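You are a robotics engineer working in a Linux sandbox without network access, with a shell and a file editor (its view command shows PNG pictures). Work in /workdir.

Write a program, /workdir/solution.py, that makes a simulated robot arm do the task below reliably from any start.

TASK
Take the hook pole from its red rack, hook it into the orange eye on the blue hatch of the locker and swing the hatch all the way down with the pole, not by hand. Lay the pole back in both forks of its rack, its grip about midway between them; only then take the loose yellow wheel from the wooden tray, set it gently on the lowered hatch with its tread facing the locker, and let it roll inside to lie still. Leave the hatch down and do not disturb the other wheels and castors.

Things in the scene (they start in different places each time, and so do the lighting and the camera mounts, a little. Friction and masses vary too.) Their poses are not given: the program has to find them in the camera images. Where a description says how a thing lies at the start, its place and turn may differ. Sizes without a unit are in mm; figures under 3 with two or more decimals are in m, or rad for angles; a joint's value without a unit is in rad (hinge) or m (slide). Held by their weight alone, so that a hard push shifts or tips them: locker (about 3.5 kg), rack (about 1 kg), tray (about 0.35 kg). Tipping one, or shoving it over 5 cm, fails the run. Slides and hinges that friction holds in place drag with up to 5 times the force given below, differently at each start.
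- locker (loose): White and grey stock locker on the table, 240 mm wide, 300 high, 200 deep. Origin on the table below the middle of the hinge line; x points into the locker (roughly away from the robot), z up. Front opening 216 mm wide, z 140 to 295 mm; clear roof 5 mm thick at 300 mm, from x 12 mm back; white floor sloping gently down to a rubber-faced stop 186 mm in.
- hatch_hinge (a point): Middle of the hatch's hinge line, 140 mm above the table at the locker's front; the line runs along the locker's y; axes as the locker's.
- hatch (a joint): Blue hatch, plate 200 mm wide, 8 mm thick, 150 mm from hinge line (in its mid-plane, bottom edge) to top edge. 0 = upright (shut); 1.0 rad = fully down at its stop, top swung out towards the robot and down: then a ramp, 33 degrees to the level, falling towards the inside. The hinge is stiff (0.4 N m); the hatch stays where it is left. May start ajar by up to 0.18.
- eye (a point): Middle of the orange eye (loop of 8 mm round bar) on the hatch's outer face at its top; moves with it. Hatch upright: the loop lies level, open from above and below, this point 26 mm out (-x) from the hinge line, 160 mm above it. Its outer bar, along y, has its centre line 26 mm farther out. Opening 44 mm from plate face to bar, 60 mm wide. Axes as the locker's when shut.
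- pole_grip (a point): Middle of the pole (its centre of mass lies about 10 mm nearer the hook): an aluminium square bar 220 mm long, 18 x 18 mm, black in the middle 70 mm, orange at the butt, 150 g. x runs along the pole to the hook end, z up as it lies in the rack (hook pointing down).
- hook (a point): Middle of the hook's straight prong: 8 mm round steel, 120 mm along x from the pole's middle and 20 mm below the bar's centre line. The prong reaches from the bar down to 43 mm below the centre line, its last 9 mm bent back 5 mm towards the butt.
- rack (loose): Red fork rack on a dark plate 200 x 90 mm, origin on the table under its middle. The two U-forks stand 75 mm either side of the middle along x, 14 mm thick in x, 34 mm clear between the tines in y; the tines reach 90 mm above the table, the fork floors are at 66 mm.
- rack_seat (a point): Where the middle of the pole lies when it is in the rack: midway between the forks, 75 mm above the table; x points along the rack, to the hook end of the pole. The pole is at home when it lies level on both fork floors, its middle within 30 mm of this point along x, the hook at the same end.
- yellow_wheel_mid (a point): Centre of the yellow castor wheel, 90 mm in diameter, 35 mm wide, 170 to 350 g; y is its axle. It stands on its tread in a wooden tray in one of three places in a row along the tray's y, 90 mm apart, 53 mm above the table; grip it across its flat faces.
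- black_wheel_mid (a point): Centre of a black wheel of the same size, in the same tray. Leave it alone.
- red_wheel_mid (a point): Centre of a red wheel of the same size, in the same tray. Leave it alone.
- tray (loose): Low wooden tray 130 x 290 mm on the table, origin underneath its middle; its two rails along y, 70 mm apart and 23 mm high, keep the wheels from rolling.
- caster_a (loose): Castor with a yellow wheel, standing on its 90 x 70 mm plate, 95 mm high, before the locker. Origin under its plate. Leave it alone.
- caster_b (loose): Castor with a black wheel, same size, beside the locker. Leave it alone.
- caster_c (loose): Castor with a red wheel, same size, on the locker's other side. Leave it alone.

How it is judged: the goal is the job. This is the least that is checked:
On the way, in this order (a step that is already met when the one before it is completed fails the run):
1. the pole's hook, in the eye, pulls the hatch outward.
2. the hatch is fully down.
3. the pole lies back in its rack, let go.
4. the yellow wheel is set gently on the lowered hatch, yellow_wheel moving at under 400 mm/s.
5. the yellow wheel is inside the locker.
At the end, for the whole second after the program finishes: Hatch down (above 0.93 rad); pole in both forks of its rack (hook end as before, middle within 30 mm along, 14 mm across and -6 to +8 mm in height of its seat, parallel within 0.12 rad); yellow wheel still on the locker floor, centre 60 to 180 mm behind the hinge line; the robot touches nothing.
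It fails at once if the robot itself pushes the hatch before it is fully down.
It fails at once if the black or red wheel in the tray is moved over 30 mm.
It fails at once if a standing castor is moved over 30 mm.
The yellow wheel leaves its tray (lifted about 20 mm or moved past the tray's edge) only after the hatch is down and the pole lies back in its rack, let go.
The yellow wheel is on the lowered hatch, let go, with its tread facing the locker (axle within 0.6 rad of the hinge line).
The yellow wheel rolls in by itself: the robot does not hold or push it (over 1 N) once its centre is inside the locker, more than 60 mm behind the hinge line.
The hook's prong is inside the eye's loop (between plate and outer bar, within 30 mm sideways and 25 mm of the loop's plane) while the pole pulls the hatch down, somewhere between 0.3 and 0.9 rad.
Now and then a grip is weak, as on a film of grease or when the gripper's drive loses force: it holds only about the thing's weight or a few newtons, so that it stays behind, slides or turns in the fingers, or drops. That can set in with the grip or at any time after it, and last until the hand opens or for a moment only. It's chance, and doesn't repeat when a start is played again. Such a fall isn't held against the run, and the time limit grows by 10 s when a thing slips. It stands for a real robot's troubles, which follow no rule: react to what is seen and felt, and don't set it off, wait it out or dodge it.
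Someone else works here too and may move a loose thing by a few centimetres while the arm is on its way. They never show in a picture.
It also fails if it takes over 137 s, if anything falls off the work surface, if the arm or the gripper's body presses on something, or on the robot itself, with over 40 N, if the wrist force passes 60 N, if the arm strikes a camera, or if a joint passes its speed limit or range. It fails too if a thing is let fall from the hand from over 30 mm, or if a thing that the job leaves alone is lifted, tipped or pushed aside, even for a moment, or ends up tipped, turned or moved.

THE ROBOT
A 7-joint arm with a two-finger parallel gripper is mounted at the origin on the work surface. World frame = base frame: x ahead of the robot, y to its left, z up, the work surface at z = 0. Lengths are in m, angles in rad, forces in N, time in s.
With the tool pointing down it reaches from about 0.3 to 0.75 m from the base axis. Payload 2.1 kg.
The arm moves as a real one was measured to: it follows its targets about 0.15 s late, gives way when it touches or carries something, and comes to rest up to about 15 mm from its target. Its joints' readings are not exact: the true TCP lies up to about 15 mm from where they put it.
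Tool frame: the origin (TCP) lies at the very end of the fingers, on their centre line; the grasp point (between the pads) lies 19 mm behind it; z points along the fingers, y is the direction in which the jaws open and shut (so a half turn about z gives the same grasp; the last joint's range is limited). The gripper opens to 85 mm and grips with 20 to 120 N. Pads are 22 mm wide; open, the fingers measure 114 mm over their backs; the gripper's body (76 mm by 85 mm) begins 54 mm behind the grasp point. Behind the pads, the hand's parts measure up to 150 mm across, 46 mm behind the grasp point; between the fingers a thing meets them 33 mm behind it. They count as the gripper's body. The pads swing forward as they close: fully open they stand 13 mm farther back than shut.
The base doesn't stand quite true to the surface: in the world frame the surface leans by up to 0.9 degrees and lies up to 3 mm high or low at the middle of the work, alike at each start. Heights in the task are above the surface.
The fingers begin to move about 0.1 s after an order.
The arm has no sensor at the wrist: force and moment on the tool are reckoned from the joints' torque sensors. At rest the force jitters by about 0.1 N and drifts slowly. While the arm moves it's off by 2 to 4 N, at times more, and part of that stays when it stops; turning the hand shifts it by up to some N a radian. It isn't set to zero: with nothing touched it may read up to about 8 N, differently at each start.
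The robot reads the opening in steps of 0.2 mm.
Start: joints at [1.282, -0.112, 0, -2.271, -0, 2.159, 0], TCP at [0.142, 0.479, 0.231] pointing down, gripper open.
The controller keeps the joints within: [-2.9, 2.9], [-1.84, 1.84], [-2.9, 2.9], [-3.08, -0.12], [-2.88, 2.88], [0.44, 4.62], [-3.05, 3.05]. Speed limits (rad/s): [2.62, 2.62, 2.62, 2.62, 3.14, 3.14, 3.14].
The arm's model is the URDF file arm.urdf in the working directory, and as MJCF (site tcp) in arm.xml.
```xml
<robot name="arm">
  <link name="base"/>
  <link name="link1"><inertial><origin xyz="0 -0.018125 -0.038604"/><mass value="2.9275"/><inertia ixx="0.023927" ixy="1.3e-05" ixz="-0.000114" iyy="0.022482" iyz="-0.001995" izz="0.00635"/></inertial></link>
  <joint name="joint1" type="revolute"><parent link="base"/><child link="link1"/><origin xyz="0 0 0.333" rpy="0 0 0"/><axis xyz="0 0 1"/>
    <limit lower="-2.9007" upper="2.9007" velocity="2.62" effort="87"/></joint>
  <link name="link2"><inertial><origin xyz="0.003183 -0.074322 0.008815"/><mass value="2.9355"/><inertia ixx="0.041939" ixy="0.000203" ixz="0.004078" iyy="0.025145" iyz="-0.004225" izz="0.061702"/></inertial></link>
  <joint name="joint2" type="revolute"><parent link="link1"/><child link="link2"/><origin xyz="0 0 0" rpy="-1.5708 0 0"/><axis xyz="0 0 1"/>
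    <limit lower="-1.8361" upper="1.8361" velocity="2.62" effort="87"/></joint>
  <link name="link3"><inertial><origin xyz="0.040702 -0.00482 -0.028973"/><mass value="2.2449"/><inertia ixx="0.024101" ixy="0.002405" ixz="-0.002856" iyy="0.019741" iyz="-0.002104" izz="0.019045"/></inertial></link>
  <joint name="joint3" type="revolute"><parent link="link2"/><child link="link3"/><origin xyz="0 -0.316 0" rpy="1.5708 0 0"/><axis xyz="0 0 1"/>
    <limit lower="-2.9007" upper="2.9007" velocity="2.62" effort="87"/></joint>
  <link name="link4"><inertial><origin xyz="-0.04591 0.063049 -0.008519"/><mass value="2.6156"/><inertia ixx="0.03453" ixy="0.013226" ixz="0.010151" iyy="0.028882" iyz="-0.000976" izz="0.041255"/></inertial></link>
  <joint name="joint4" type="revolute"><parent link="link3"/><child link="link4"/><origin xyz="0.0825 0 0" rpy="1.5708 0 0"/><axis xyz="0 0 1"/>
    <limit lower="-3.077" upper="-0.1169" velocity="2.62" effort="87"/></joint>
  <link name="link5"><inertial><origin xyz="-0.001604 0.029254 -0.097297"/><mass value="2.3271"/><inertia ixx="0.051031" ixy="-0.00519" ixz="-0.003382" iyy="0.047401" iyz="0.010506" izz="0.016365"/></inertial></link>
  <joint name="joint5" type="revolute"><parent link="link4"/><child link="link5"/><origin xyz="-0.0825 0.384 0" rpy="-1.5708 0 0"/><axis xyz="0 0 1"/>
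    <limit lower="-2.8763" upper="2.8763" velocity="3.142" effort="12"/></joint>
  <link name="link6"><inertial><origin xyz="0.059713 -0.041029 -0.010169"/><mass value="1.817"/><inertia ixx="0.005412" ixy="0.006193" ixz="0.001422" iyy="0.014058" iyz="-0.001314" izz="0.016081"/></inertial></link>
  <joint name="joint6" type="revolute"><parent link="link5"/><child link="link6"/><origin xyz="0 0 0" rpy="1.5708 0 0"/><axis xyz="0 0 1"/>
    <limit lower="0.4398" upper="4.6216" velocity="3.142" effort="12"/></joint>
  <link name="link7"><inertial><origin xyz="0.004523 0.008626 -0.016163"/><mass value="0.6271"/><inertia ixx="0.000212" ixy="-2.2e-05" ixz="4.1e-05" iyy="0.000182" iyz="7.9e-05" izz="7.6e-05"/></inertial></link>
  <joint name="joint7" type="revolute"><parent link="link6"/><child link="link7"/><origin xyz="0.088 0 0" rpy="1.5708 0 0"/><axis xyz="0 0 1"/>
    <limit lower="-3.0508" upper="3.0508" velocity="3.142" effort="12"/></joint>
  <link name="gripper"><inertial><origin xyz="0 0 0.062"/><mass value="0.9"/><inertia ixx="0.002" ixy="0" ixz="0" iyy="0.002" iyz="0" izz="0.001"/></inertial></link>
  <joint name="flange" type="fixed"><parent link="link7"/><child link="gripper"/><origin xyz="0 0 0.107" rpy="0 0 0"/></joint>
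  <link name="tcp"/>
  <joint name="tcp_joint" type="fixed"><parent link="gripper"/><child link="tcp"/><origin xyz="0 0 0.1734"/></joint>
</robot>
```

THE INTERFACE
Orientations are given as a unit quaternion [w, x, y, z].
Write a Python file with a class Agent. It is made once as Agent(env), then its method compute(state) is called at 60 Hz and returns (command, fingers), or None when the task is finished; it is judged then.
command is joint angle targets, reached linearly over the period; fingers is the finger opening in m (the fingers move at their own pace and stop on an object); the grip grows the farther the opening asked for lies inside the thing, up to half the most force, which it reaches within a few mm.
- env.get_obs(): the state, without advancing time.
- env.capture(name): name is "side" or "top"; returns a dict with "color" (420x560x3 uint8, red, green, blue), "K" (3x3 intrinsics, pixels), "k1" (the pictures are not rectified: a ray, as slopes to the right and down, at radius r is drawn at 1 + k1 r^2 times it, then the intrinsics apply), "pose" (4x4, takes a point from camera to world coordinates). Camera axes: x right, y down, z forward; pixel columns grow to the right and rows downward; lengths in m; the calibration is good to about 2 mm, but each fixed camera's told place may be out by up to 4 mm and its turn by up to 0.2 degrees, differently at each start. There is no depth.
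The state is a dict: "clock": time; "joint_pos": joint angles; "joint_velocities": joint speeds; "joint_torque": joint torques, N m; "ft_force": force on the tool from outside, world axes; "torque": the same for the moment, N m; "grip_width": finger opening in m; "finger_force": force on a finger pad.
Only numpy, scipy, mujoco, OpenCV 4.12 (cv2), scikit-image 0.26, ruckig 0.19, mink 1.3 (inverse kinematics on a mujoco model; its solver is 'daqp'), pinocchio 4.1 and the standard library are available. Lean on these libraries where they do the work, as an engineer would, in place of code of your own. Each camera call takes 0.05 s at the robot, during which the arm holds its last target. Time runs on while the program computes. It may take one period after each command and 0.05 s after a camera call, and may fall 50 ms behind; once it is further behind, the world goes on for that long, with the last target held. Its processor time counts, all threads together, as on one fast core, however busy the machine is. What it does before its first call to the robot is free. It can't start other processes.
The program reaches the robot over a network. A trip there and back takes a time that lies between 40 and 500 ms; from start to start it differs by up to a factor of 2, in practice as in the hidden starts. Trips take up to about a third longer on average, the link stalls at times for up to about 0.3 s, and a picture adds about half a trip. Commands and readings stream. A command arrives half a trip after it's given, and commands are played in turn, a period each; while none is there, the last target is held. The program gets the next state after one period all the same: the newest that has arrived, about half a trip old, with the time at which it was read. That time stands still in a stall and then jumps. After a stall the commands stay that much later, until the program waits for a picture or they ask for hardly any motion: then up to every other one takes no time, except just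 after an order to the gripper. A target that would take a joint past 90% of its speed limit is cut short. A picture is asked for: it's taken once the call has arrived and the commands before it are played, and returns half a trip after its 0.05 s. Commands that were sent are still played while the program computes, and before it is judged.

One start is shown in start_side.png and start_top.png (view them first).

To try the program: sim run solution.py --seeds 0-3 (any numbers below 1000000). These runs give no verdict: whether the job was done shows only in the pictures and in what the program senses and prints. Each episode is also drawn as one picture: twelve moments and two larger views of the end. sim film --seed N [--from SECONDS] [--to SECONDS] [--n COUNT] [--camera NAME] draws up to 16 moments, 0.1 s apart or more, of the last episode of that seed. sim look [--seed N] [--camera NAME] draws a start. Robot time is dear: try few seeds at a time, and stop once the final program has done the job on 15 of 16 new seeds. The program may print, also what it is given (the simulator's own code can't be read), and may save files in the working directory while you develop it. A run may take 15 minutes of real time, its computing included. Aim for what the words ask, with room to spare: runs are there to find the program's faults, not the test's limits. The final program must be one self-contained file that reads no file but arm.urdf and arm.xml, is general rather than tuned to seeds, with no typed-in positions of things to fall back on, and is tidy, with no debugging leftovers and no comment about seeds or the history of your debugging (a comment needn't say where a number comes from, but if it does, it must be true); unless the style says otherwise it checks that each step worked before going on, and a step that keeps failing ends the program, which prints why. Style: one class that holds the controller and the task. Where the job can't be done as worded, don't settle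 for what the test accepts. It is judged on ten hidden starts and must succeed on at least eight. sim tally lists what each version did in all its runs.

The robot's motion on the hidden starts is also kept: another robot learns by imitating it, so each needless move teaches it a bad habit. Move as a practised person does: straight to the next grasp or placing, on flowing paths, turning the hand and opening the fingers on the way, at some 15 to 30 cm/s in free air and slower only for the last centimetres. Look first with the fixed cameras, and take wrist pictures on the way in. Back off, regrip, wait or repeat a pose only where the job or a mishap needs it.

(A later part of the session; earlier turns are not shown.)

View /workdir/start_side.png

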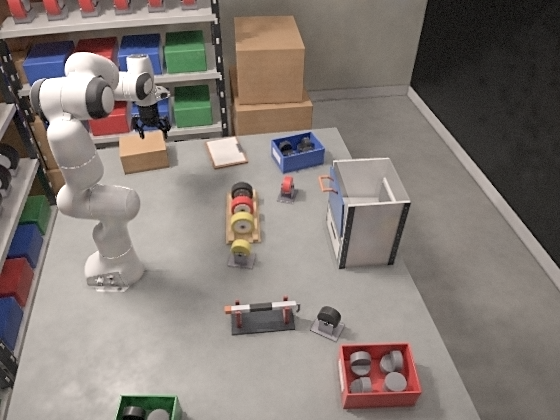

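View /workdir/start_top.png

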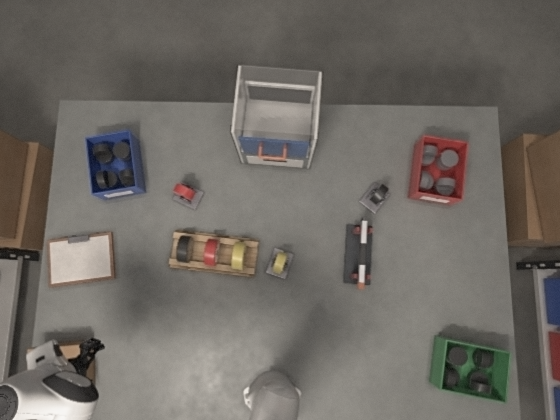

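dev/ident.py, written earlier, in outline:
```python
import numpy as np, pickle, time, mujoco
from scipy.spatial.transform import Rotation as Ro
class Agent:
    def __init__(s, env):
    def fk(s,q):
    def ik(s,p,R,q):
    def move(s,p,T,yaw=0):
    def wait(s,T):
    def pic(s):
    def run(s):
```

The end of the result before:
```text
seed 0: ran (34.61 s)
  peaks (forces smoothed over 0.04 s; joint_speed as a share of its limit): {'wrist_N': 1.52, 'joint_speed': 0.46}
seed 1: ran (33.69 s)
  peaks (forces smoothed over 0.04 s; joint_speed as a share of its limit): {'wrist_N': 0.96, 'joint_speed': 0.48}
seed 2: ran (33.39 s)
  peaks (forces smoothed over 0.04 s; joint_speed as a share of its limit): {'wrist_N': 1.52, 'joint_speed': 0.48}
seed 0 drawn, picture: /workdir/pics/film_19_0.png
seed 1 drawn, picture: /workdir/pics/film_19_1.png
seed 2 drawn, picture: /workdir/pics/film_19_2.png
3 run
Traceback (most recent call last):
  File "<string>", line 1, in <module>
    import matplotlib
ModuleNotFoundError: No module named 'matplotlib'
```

```bash
cd /workdir; cat > dev/plot.py <<'E'
import numpy as np, cv2
COL=[(0,0,220),(0,150,0),(220,0,0),(0,150,200),(200,0,200),(150,150,0),(0,0,0)]
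def plot(t,panels,fn,W=1800,H=200):
    out=[]
    for name,Y in panels:
        Y=np.array(Y,float).reshape(len(t),-1); im=np.full((H,W,3),255,np.uint8)
        lo,hi=np.nanmin(Y),np.nanmax(Y); hi+=1e-9
        X=((t-t[0])/(t[-1]-t[0])*(W-70)+65)
        for s in range(int(t[0])+1,int(t[-1])+1):
            x=int((s-t[0])/(t[-1]-t[0])*(W-70)+65); cv2.line(im,(x,0),(x,H),(230,230,230)); cv2.putText(im,str(s),(x,H-3),0,.35,(0,0,0))
        f=lambda y:(H-15-(y-lo)/(hi-lo)*(H-30))
        cv2.line(im,(60,int(f(0))),(W,int(f(0))),(180,180,180))
        for v in np.linspace(lo,hi,5): cv2.putText(im,f'{v:.3g}',(0,int(f(v))+4),0,.4,(0,0,0))
        for k in range(Y.shape[1]): cv2.polylines(im,[np.c_[X,f(Y[:,k])].astype(np.int32)],False,COL[k%7],1,cv2.LINE_AA)
        cv2.putText(im,name,(70,14),0,.5,(0,0,0)); im[-1]=0; out.append(im)
    cv2.imwrite(fn,np.vstack(out))
E
cat > dev/an1.py <<'E'
import sys; sys.path.insert(0,'dev')
import pickle,numpy as np,cv2
from plot import plot
from ident import Agent
A=Agent(None)
log,pics=pickle.load(open('data/i0.pkl','rb'))
t=np.array([l[0]['clock'] for l in log]); q=np.array([l[0]['joint_pos'] for l in log]); c=np.array([l[1] for l in log])
P=np.array([A.fk(x)[0] for x in q]); C=np.array([A.fk(x)[0] for x in c])
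plot(t,[('cmd',C),('err mm',np.clip((P-C)*1e3,-25,25)),('qerr 1-4 mrad',np.clip((q-c)[:,:4]*1e3,-30,30)),('qerr 5-7',np.clip((q-c)[:,4:]*1e3,-60,60)),('qv',[l[0]['joint_velocities'] for l in log]),('F',[l[0]['ft_force'] for l in log]),('T',[l[0]['torque'] for l in log]),('w',[(l[0]['grip_width'],l[2]) for l in log])],'/tmp/p.png')
rows=[]
for cam in('side','top'):
    r=[]
    for d in pics:
        p,R=A.fk(d['st']['joint_pos']); T=np.linalg.inv(d[cam]['pose']); K=d[cam]['K']
        def pr(x):
            x=T[:3,:3]@x+T[:3,3]; x=x[:2]/x[2]; x*=1+d[cam]['k1']*(x@x); return K[:2,:2]@x+K[:2,2]
        u=pr(p-R[:,2]*.1); x0,y0=(u-55).astype(int)
        im=cv2.warpAffine(d[cam]['color'][...,::-1],np.array([[5.5,0,-5.5*x0],[0,5.5,-5.5*y0]]),(605,605),flags=cv2.INTER_CUBIC)
        for z in(0,.1734): cv2.circle(im,tuple(((pr(p-R[:,2]*z)-[x0,y0])*5.5).astype(int)),3,(0,255,0),-1)
        r.append(im)
    cv2.imwrite(f'/tmp/g_{cam}.png',np.vstack([np.hstack(r[:3]),np.hstack(r[3:])]))
E
python dev/an1.py
```

View /tmp/p.png

View /tmp/g_side.png

View /tmp/g_top.png

View /workdir/pics/film_19_0.png

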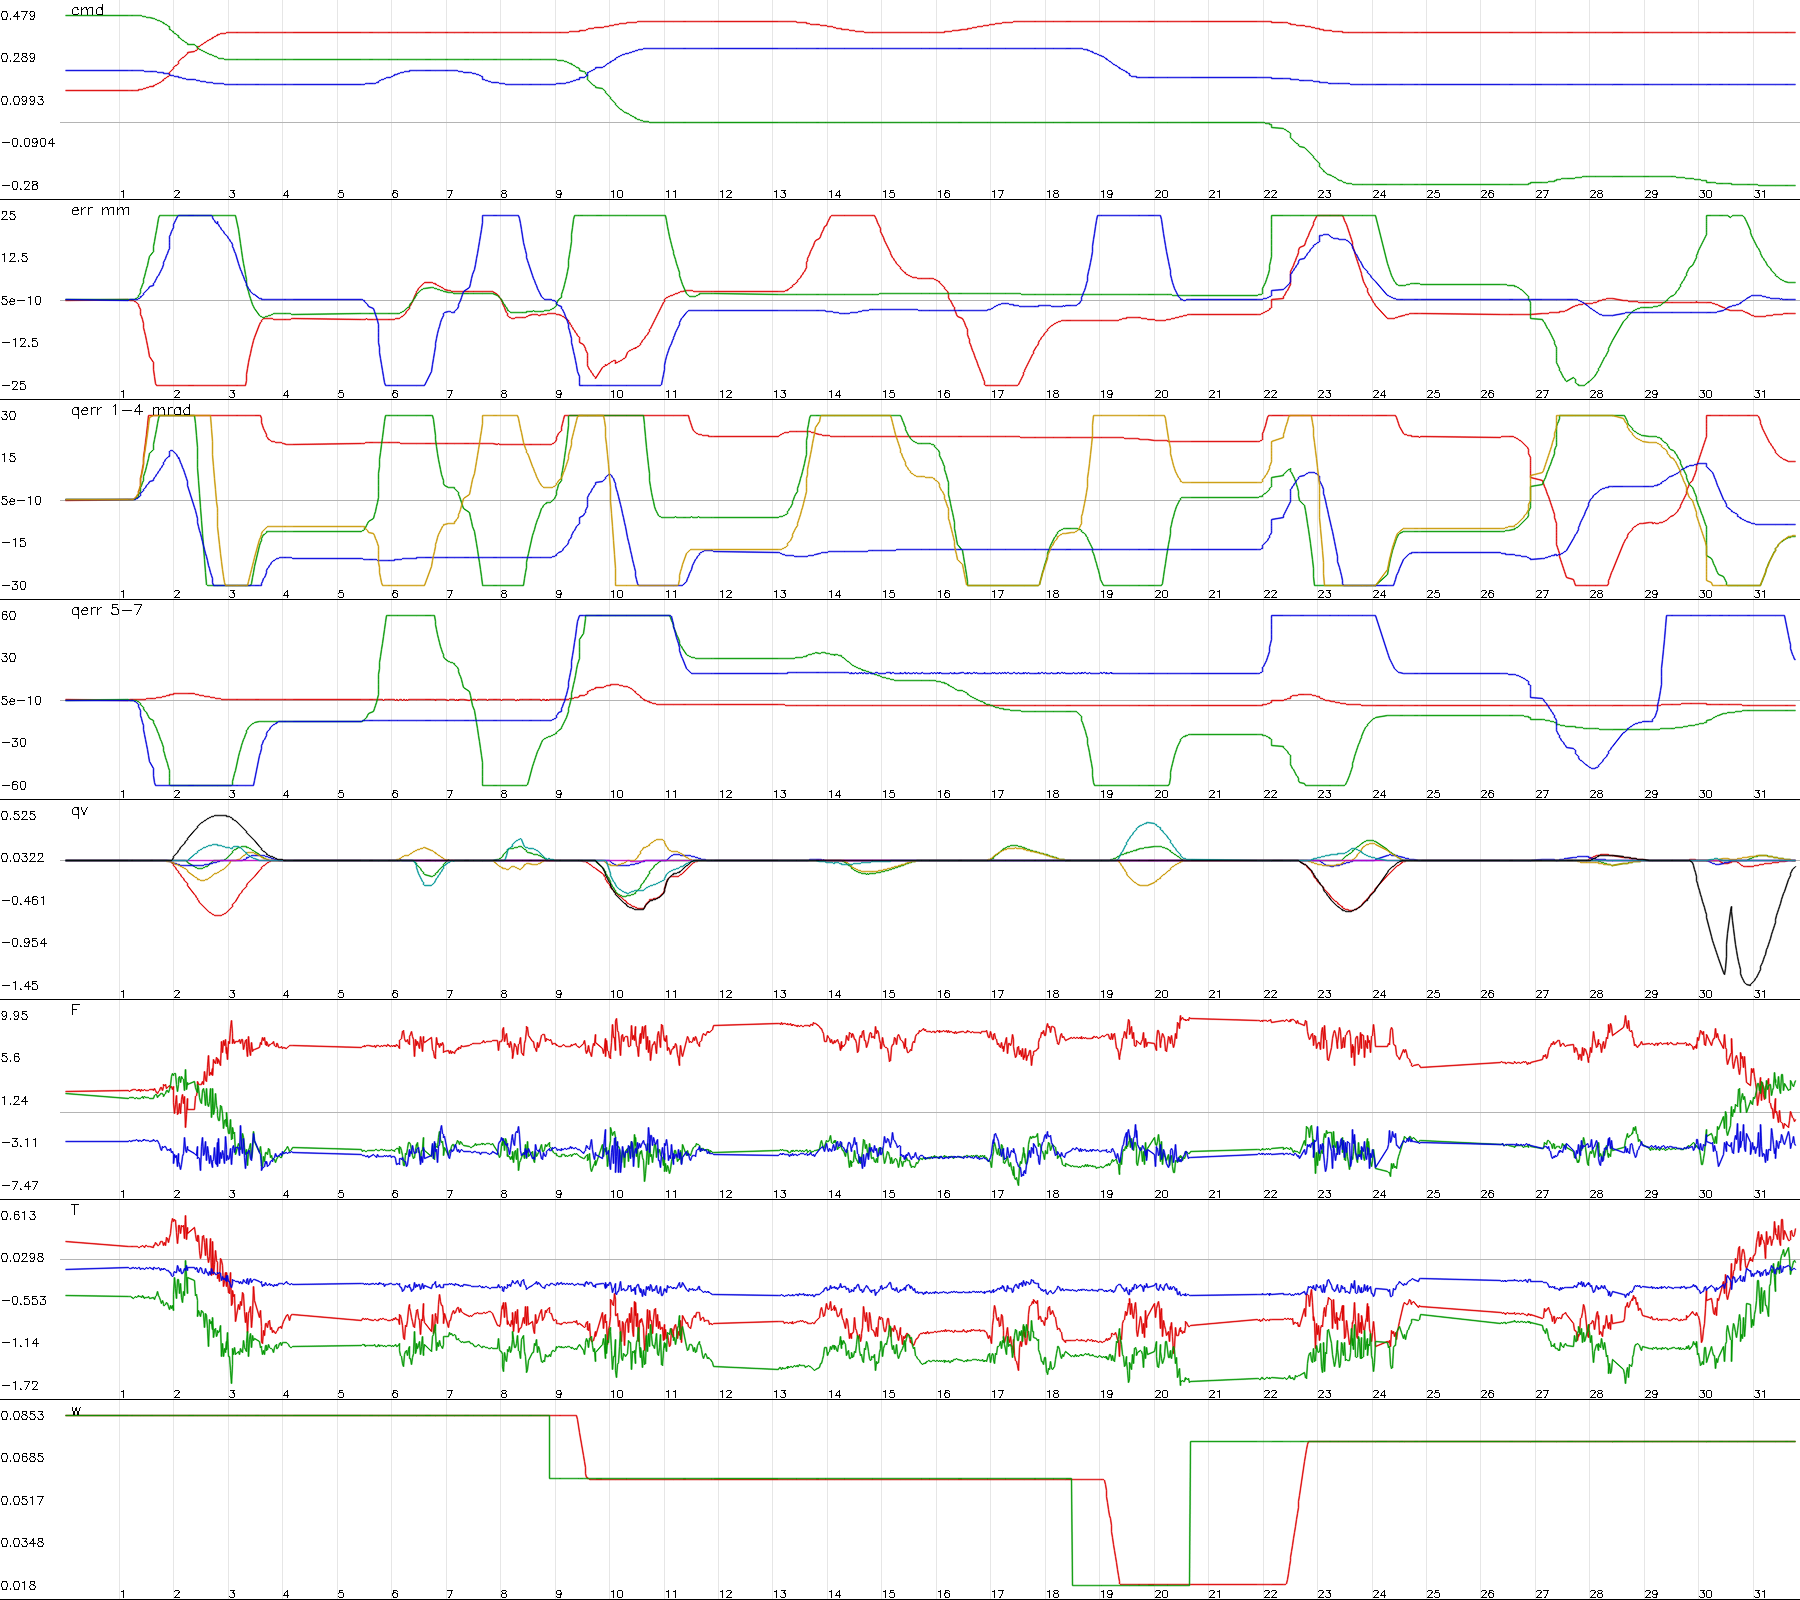

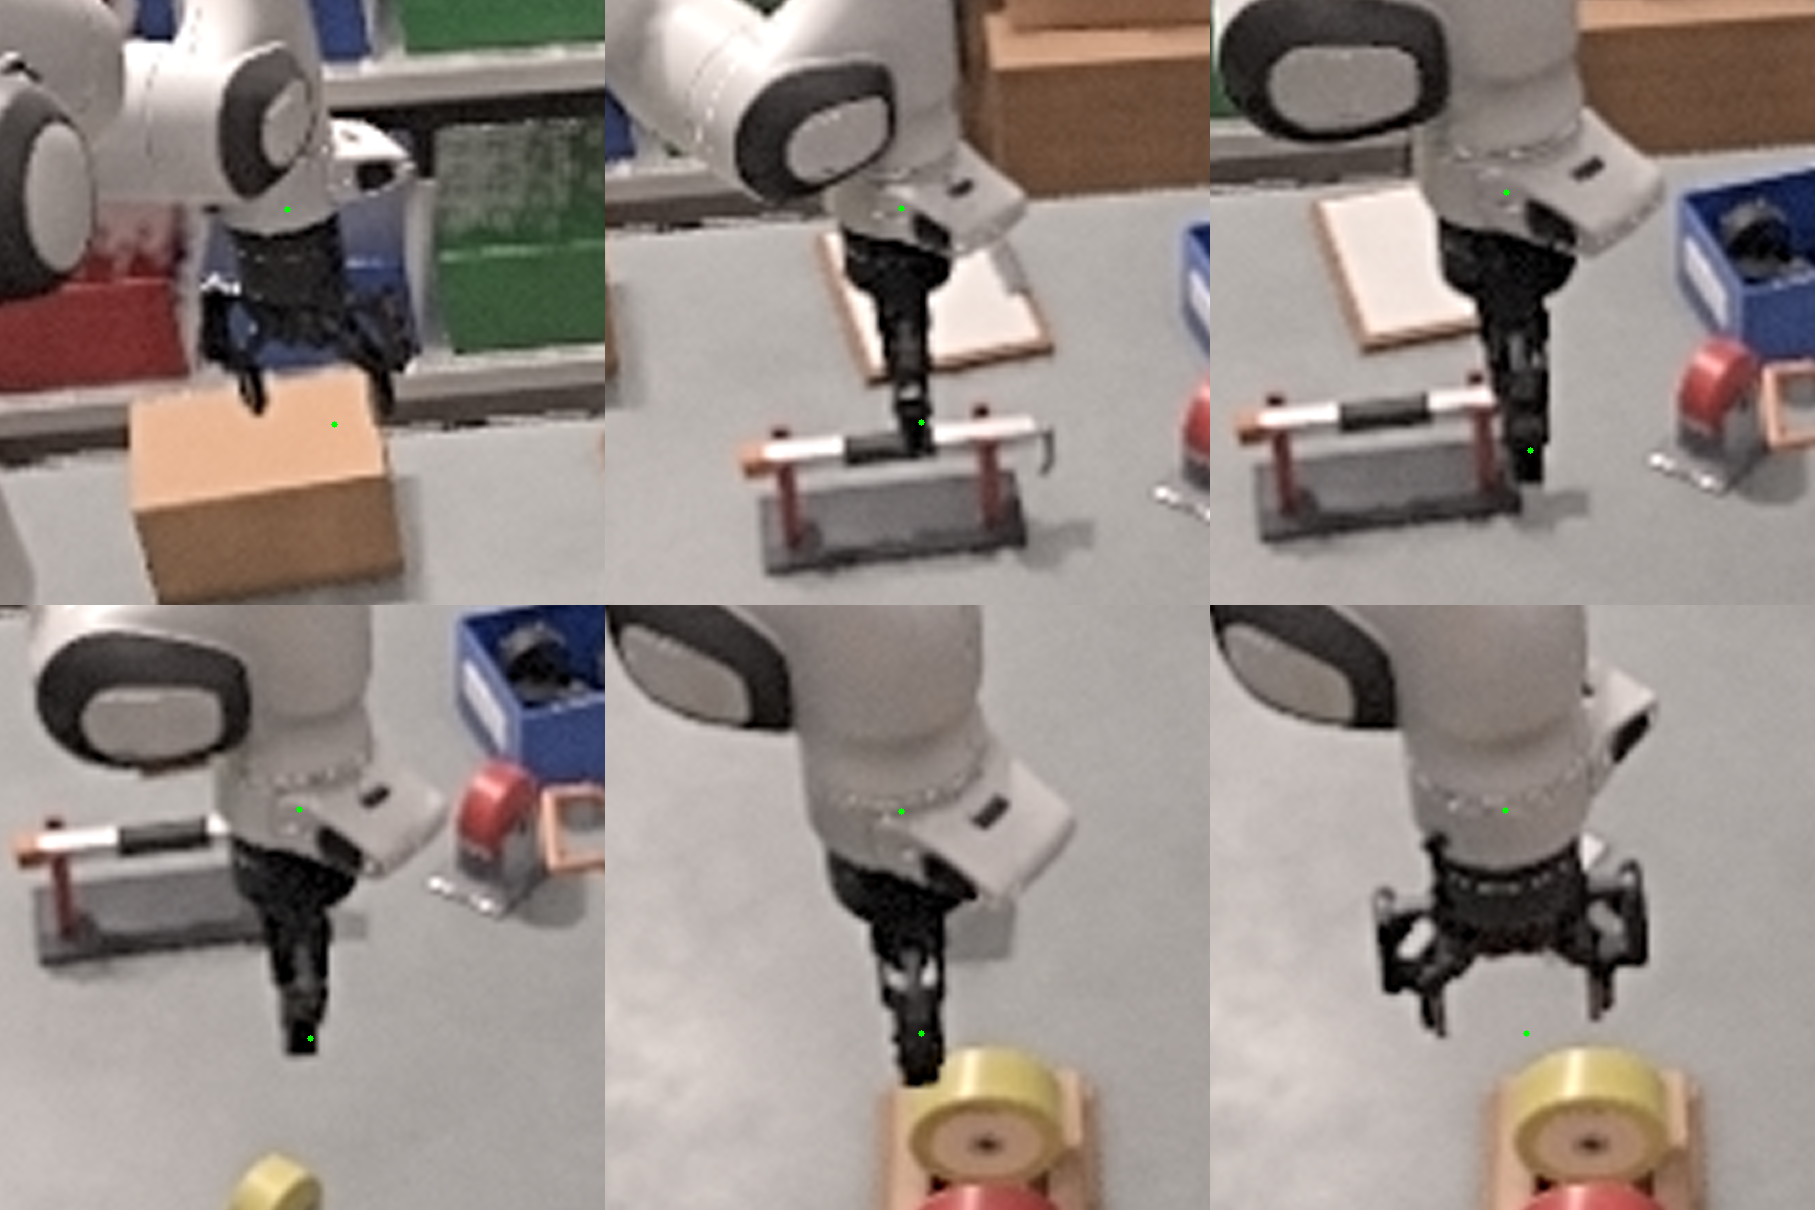

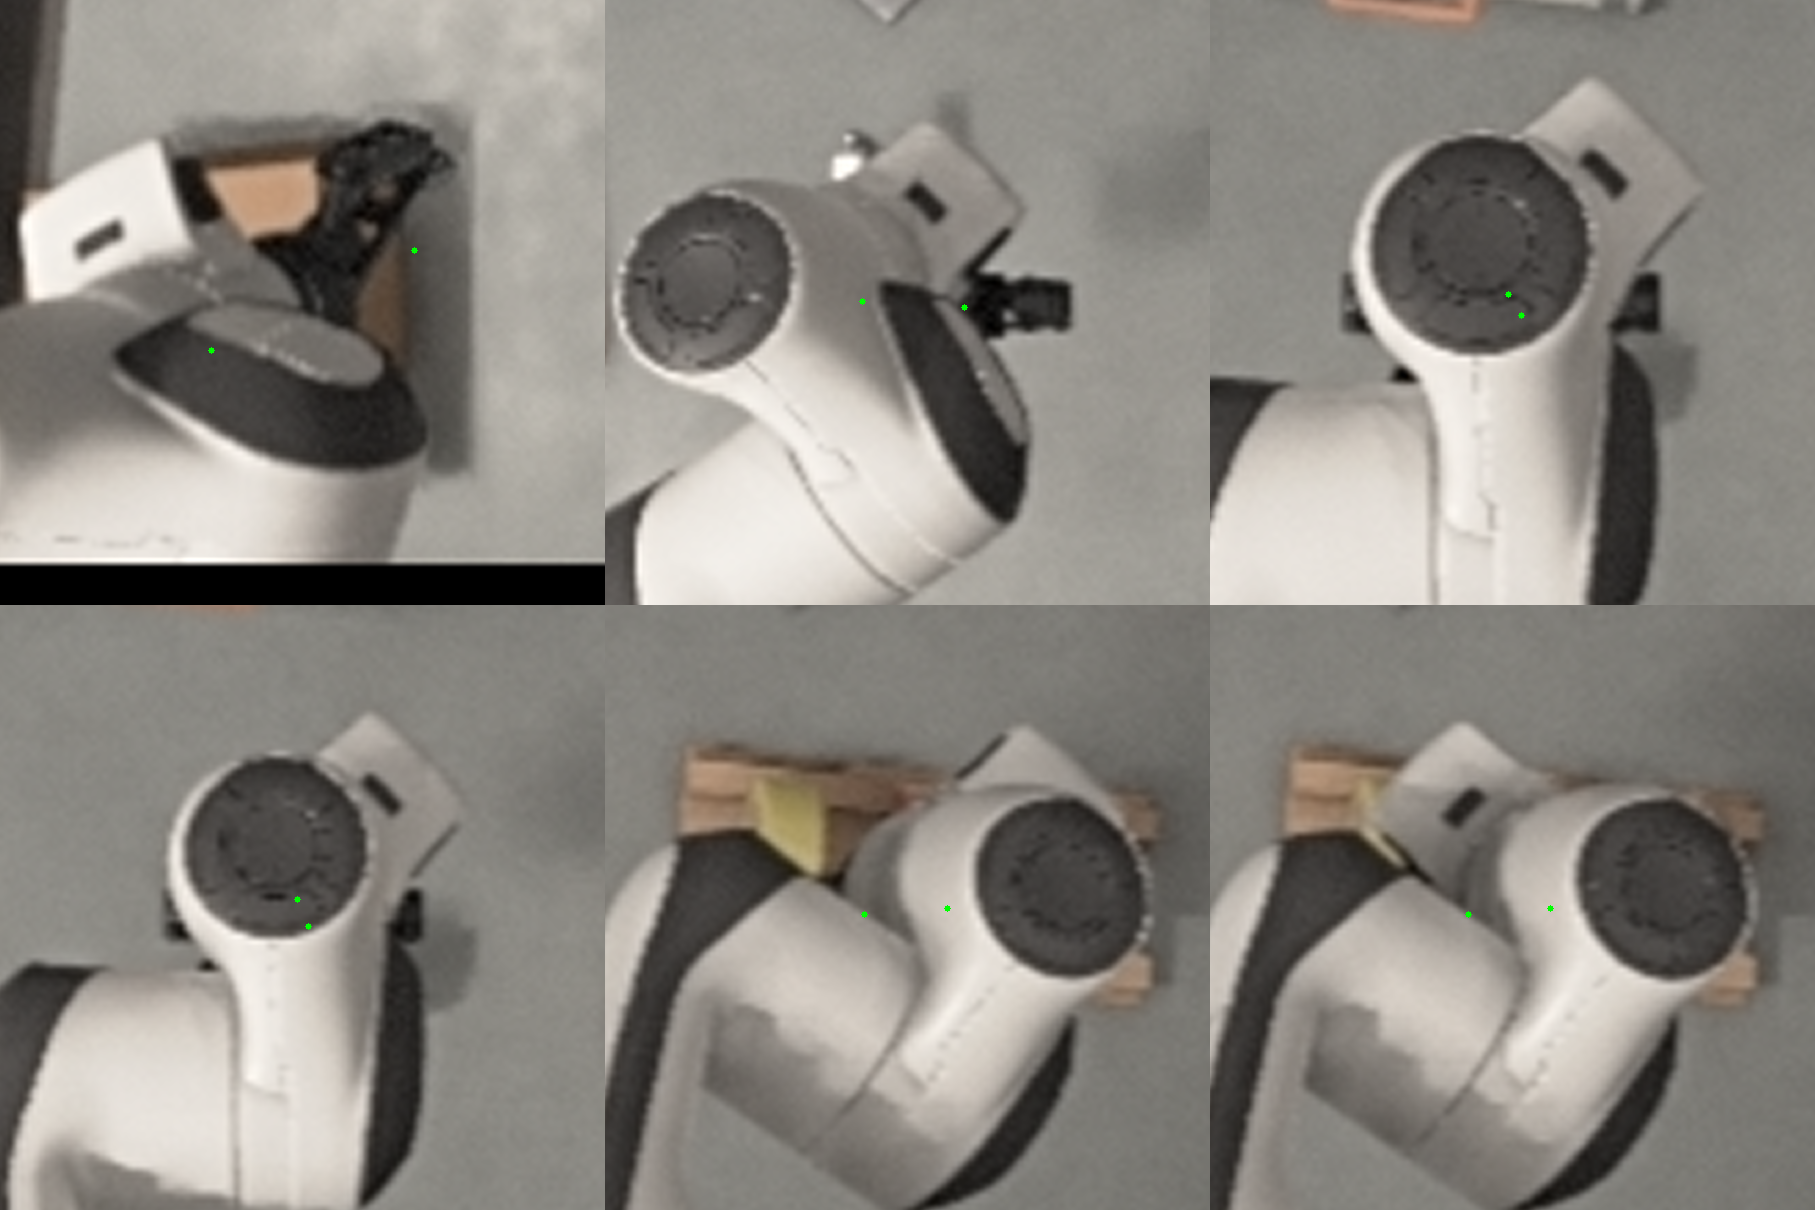

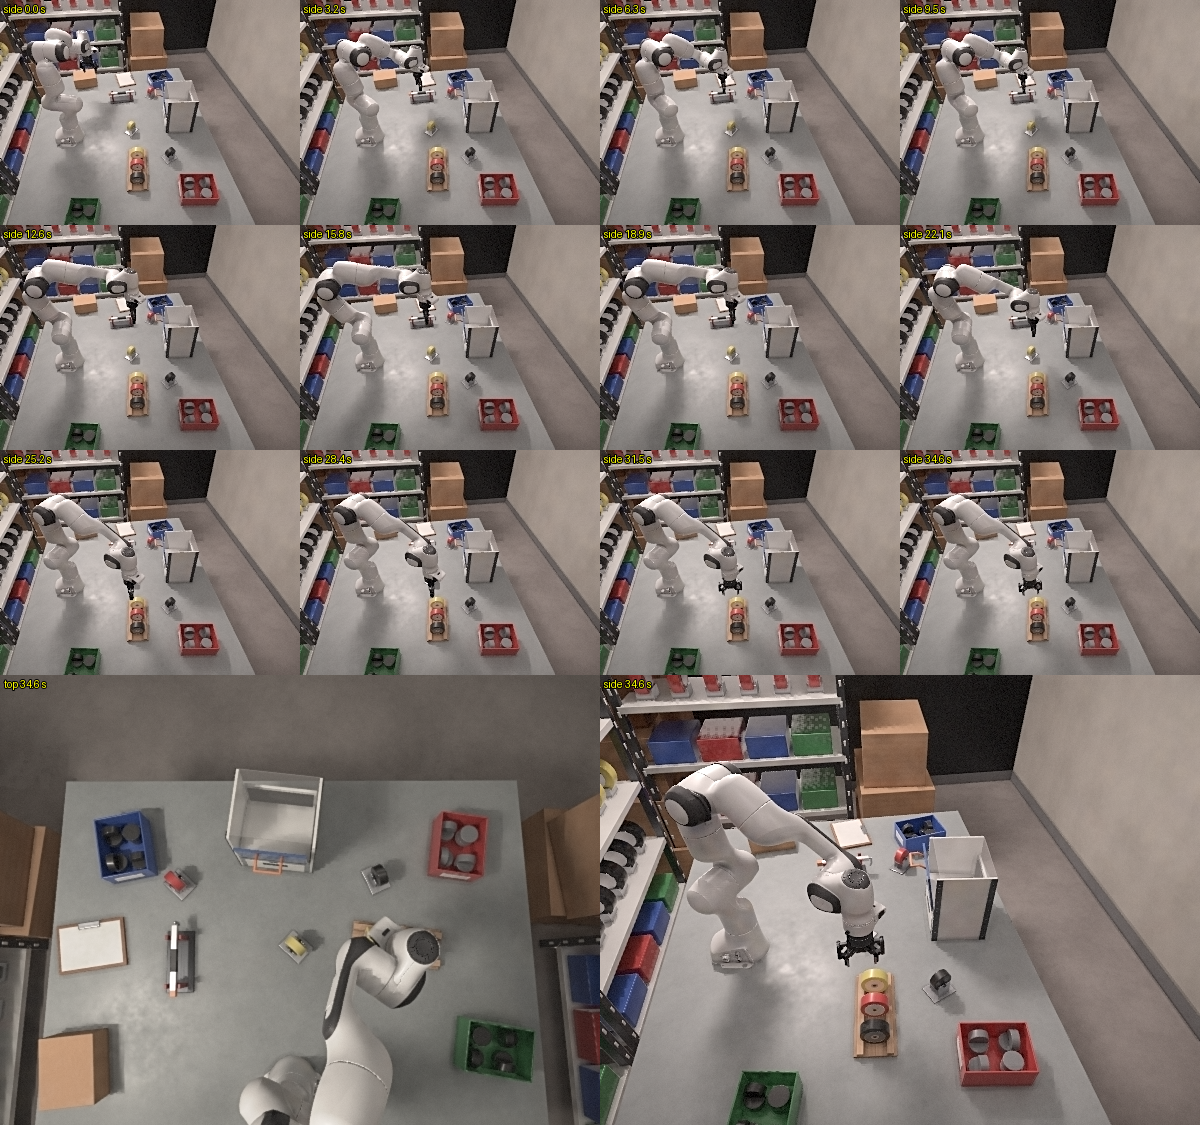

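```bash
cd /workdir; cat > dev/an2.py <<'E'
import sys; sys.path.insert(0,'dev')
import pickle,numpy as np,mujoco
from ident import Agent
from scipy.optimize import least_squares
np.set_printoptions(precision=3,suppress=True,linewidth=150)
A=Agent(None)
def jac(q):
    A.fk(q); J=np.zeros((6,7)); mujoco.mj_jacSite(A.m,A.d,J[:3],J[3:],0); return J
D=[]
for i in range(3):
    log,pics=pickle.load(open(f'data/i{i}.pkl','rb'))
    q=np.array([l[0]['joint_pos'] for l in log]); c=np.array([l[1] for l in log]); v=np.array([l[0]['joint_velocities'] for l in log])
    for k,d in enumerate(pics[1:],1):
        j=[n for n,l in enumerate(log) if l[3]==k][-1]
        qq=d['st']['joint_pos']; J=jac(qq); e=c[j]-qq
        s=np.zeros(7)
        for a in range(7):
            m=np.nonzero(abs(v[:j,a])>.01)[0]; s[a]=np.sign(v[m[-1],a]) if len(m) else 0
        Js=J.copy(); R=A.fk(qq)[1]; r=-.1734*R[:,2]; Js[:3]+=np.cross(J[3:].T,r).T
        D.append((e,J,Js,s))
        for Jx,kx in((Js,400),(Js,750),(J,750)):
            print((np.diag([40,30,50,25,35,25,10])+Jx.T@np.diag([kx]*3+[15]*3)@Jx)@e*np.where(s==0,1,s),end=' ')
        print(s)
E
python dev/an2.py
```

```text
[0.91  0.171 0.887 0.988 0.123 0.779 0.359] [0.842 0.206 0.956 1.474 0.126 0.951 0.359] [ 0.95  -0.669  0.848  2.912  0.132  2.043  0.359] [-1.  1.  1.  1.  0.  1.  1.]
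[0.896 0.069 0.873 0.809 0.041 0.85  0.371] [1.073 0.517 0.687 1.366 0.068 0.728 0.371] [1.284 0.576 0.539 0.686 0.309 1.274 0.371] [-1. -1.  1.  1. -1. -1. -1.]
[ 0.862 -0.296  0.841 -0.227  0.017  0.929  0.384] [ 1.065 -0.275  0.639 -0.305  0.03   0.96   0.384] [ 1.104 -0.695  0.641 -1.545  0.18   1.773  0.384] [-1.  1.  1. -1. -1.  1. -1.]
[1.003 0.235 0.788 0.91  0.002 0.595 0.377] [1.282 0.278 0.51  1.362 0.013 0.754 0.377] [ 1.201 -0.486  0.604  2.533  0.148  1.675  0.377] [-1.  1.  1.  1. -1.  1. -1.]
[ 0.802  0.344 -0.175  0.991 -0.008  0.5    0.379] [1.188 0.401 0.211 1.486 0.007 0.676 0.379] [ 1.059 -0.381  0.063  2.575  0.188  1.575  0.379] [-1.  1. -1.  1. -1.  1. -1.]
[0.912 0.17  0.884 0.988 0.122 0.778 0.359] [0.846 0.205 0.95  1.475 0.125 0.95  0.359] [ 0.956 -0.669  0.841  2.911  0.13   2.041  0.359] [-1.  1.  1.  1.  0.  1.  1.]
[0.9   0.019 0.878 0.825 0.017 0.858 0.378] [1.077 0.449 0.693 1.387 0.044 0.729 0.378] [1.263 0.533 0.568 0.715 0.272 1.263 0.378] [-1. -1.  1.  1. -1. -1. -1.]
[ 0.863 -0.293  0.84  -0.222 -0.01   0.927  0.383] [ 1.064 -0.27   0.64  -0.297  0.004  0.957  0.383] [ 1.077 -0.688  0.665 -1.534  0.143  1.768  0.383] [-1.  1.  1. -1. -1.  1. -1.]
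[ 1.006  0.25   0.788  0.91  -0.022  0.593  0.379] [ 1.284  0.301  0.51   1.36  -0.011  0.753  0.379] [ 1.178 -0.466  0.629  2.53   0.116  1.676  0.379] [-1.  1.  1.  1. -1.  1. -1.]
[ 0.814  0.346 -0.183  0.989 -0.033  0.5    0.378] [ 1.201  0.404  0.204  1.484 -0.018  0.676  0.378] [ 1.047 -0.378  0.032  2.572  0.157  1.575  0.378] [-1.  1. -1.  1. -1.  1. -1.]
[0.91  0.173 0.888 0.987 0.122 0.779 0.358] [0.841 0.209 0.956 1.473 0.125 0.951 0.358] [ 0.951 -0.666  0.847  2.91   0.131  2.043  0.358] [-1.  1.  1.  1.  0.  1.  1.]
[ 0.9    0.036  0.877  0.82  -0.005  0.856  0.379] [1.075 0.473 0.694 1.38  0.022 0.73  0.379] [1.237 0.548 0.592 0.704 0.235 1.269 0.379] [-1. -1.  1.  1. -1. -1. -1.]
[ 0.863 -0.454  0.839 -0.308 -0.031  0.917  0.383] [ 1.063 -0.527  0.641 -0.454 -0.017  0.957  0.383] [ 1.052 -0.926  0.687 -1.689  0.112  1.756  0.383] [-1.  1.  1. -1. -1.  1. -1.]
[ 1.004  0.236  0.787  0.91  -0.042  0.594  0.378] [ 1.279  0.279  0.511  1.362 -0.031  0.754  0.378] [ 1.153 -0.485  0.65   2.532  0.089  1.675  0.378] [-1.  1.  1.  1. -1.  1. -1.]
[ 0.814  0.344 -0.183  0.991 -0.054  0.501  0.378] [ 1.199  0.402  0.201  1.486 -0.039  0.677  0.378] [ 1.024 -0.381  0.009  2.576  0.128  1.577  0.378] [-1.  1. -1.  1. -1.  1. -1.]
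```

```bash
cd /workdir; cat > dev/an3.py <<'E'
exec(open('dev/an2.py').read().split('D=[]')[0])
from scipy.ndimage import uniform_filter1d
for i in range(3):
    log,pics=pickle.load(open(f'data/i{i}.pkl','rb'))
    q=np.array([l[0]['joint_pos'] for l in log]); c=np.array([l[1] for l in log]); v=np.array([l[0]['joint_velocities'] for l in log]); t=np.array([l[0]['clock'] for l in log])
    Ks=[];Js=[]
    for x in q:
        J=jac(x); r=-.1734*A.fk(x)[1][:,2]; J[:3]+=np.cross(J[3:].T,r).T; Js.append(J)
        Ks.append(np.diag([40,30,50,25,35,25,10])+J.T@np.diag([400]*3+[15]*3)@J)
    Ks=np.array(Ks);Js=np.array(Js)
    # slow samples at the ends of moves, where the delay does not matter
    cv=np.abs(np.diff(c,axis=0,prepend=c[:1])).max(1); still=np.array([cv[max(0,k-22):k+1].max()<2e-4 for k in range(len(c))])
    Dm=np.diag([4,6,5,5,3,2,1])+np.einsum('nai,a,naj->nij',Js,[37]*3+[2]*3,Js)
    tau=np.einsum('nij,nj->ni',Ks,c-q)-np.einsum('nij,nj->ni',Dm,v)
    for a in range(7):
        for sg in(1,-1):
            m=still&(sg*v[:,a]>.004)&(sg*v[:,a]<.05)
            if m.sum(): print(i,'j',a+1,sg,m.sum(),np.percentile(tau[m,a],[10,50,90]))
E
python dev/an3.py
```

```text
0 j 1 1 23 [0.368 0.425 0.754]
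0 j 1 -1 53 [-1.069 -0.88  -0.558]
0 j 2 1 62 [-0.567  0.027  0.282]
0 j 2 -1 41 [-1.716 -1.697 -1.359]
0 j 3 1 56 [0.657 0.744 1.033]
0 j 4 1 66 [0.531 0.95  1.01 ]
0 j 4 -1 62 [-0.214  0.013  0.619]
0 j 6 1 26 [0.908 0.943 0.996]
0 j 6 -1 23 [-0.885 -0.834 -0.708]
0 j 7 1 37 [0.353 0.366 0.401]
0 j 7 -1 14 [-0.371 -0.369 -0.364]
1 j 1 1 18 [0.347 0.551 0.838]
1 j 1 -1 48 [-1.057 -0.935 -0.796]
1 j 2 1 49 [-0.649 -0.001  0.297]
1 j 2 -1 40 [-1.721 -1.452 -0.545]
1 j 3 1 46 [0.695 0.759 1.016]
1 j 4 1 58 [0.468 0.943 1.001]
1 j 4 -1 50 [-0.177  0.032  0.634]
1 j 6 1 21 [0.906 0.936 0.985]
1 j 6 -1 27 [-0.887 -0.767 -0.717]
1 j 7 1 36 [0.353 0.361 0.406]
1 j 7 -1 21 [-0.375 -0.37  -0.366]
2 j 1 1 17 [0.353 0.403 0.619]
2 j 1 -1 48 [-1.057 -0.963 -0.829]
2 j 2 1 43 [-0.748  0.063  0.311]
2 j 2 -1 37 [-1.718 -1.438 -0.461]
2 j 3 1 48 [0.658 0.739 0.937]
2 j 4 1 57 [0.27  0.949 1.008]
2 j 4 -1 45 [-0.065  0.033  0.778]
2 j 6 1 25 [0.889 0.933 0.978]
2 j 6 -1 22 [-0.887 -0.842 -0.725]
2 j 7 1 30 [0.353 0.363 0.385]
2 j 7 -1 21 [-0.375 -0.37  -0.369]
```

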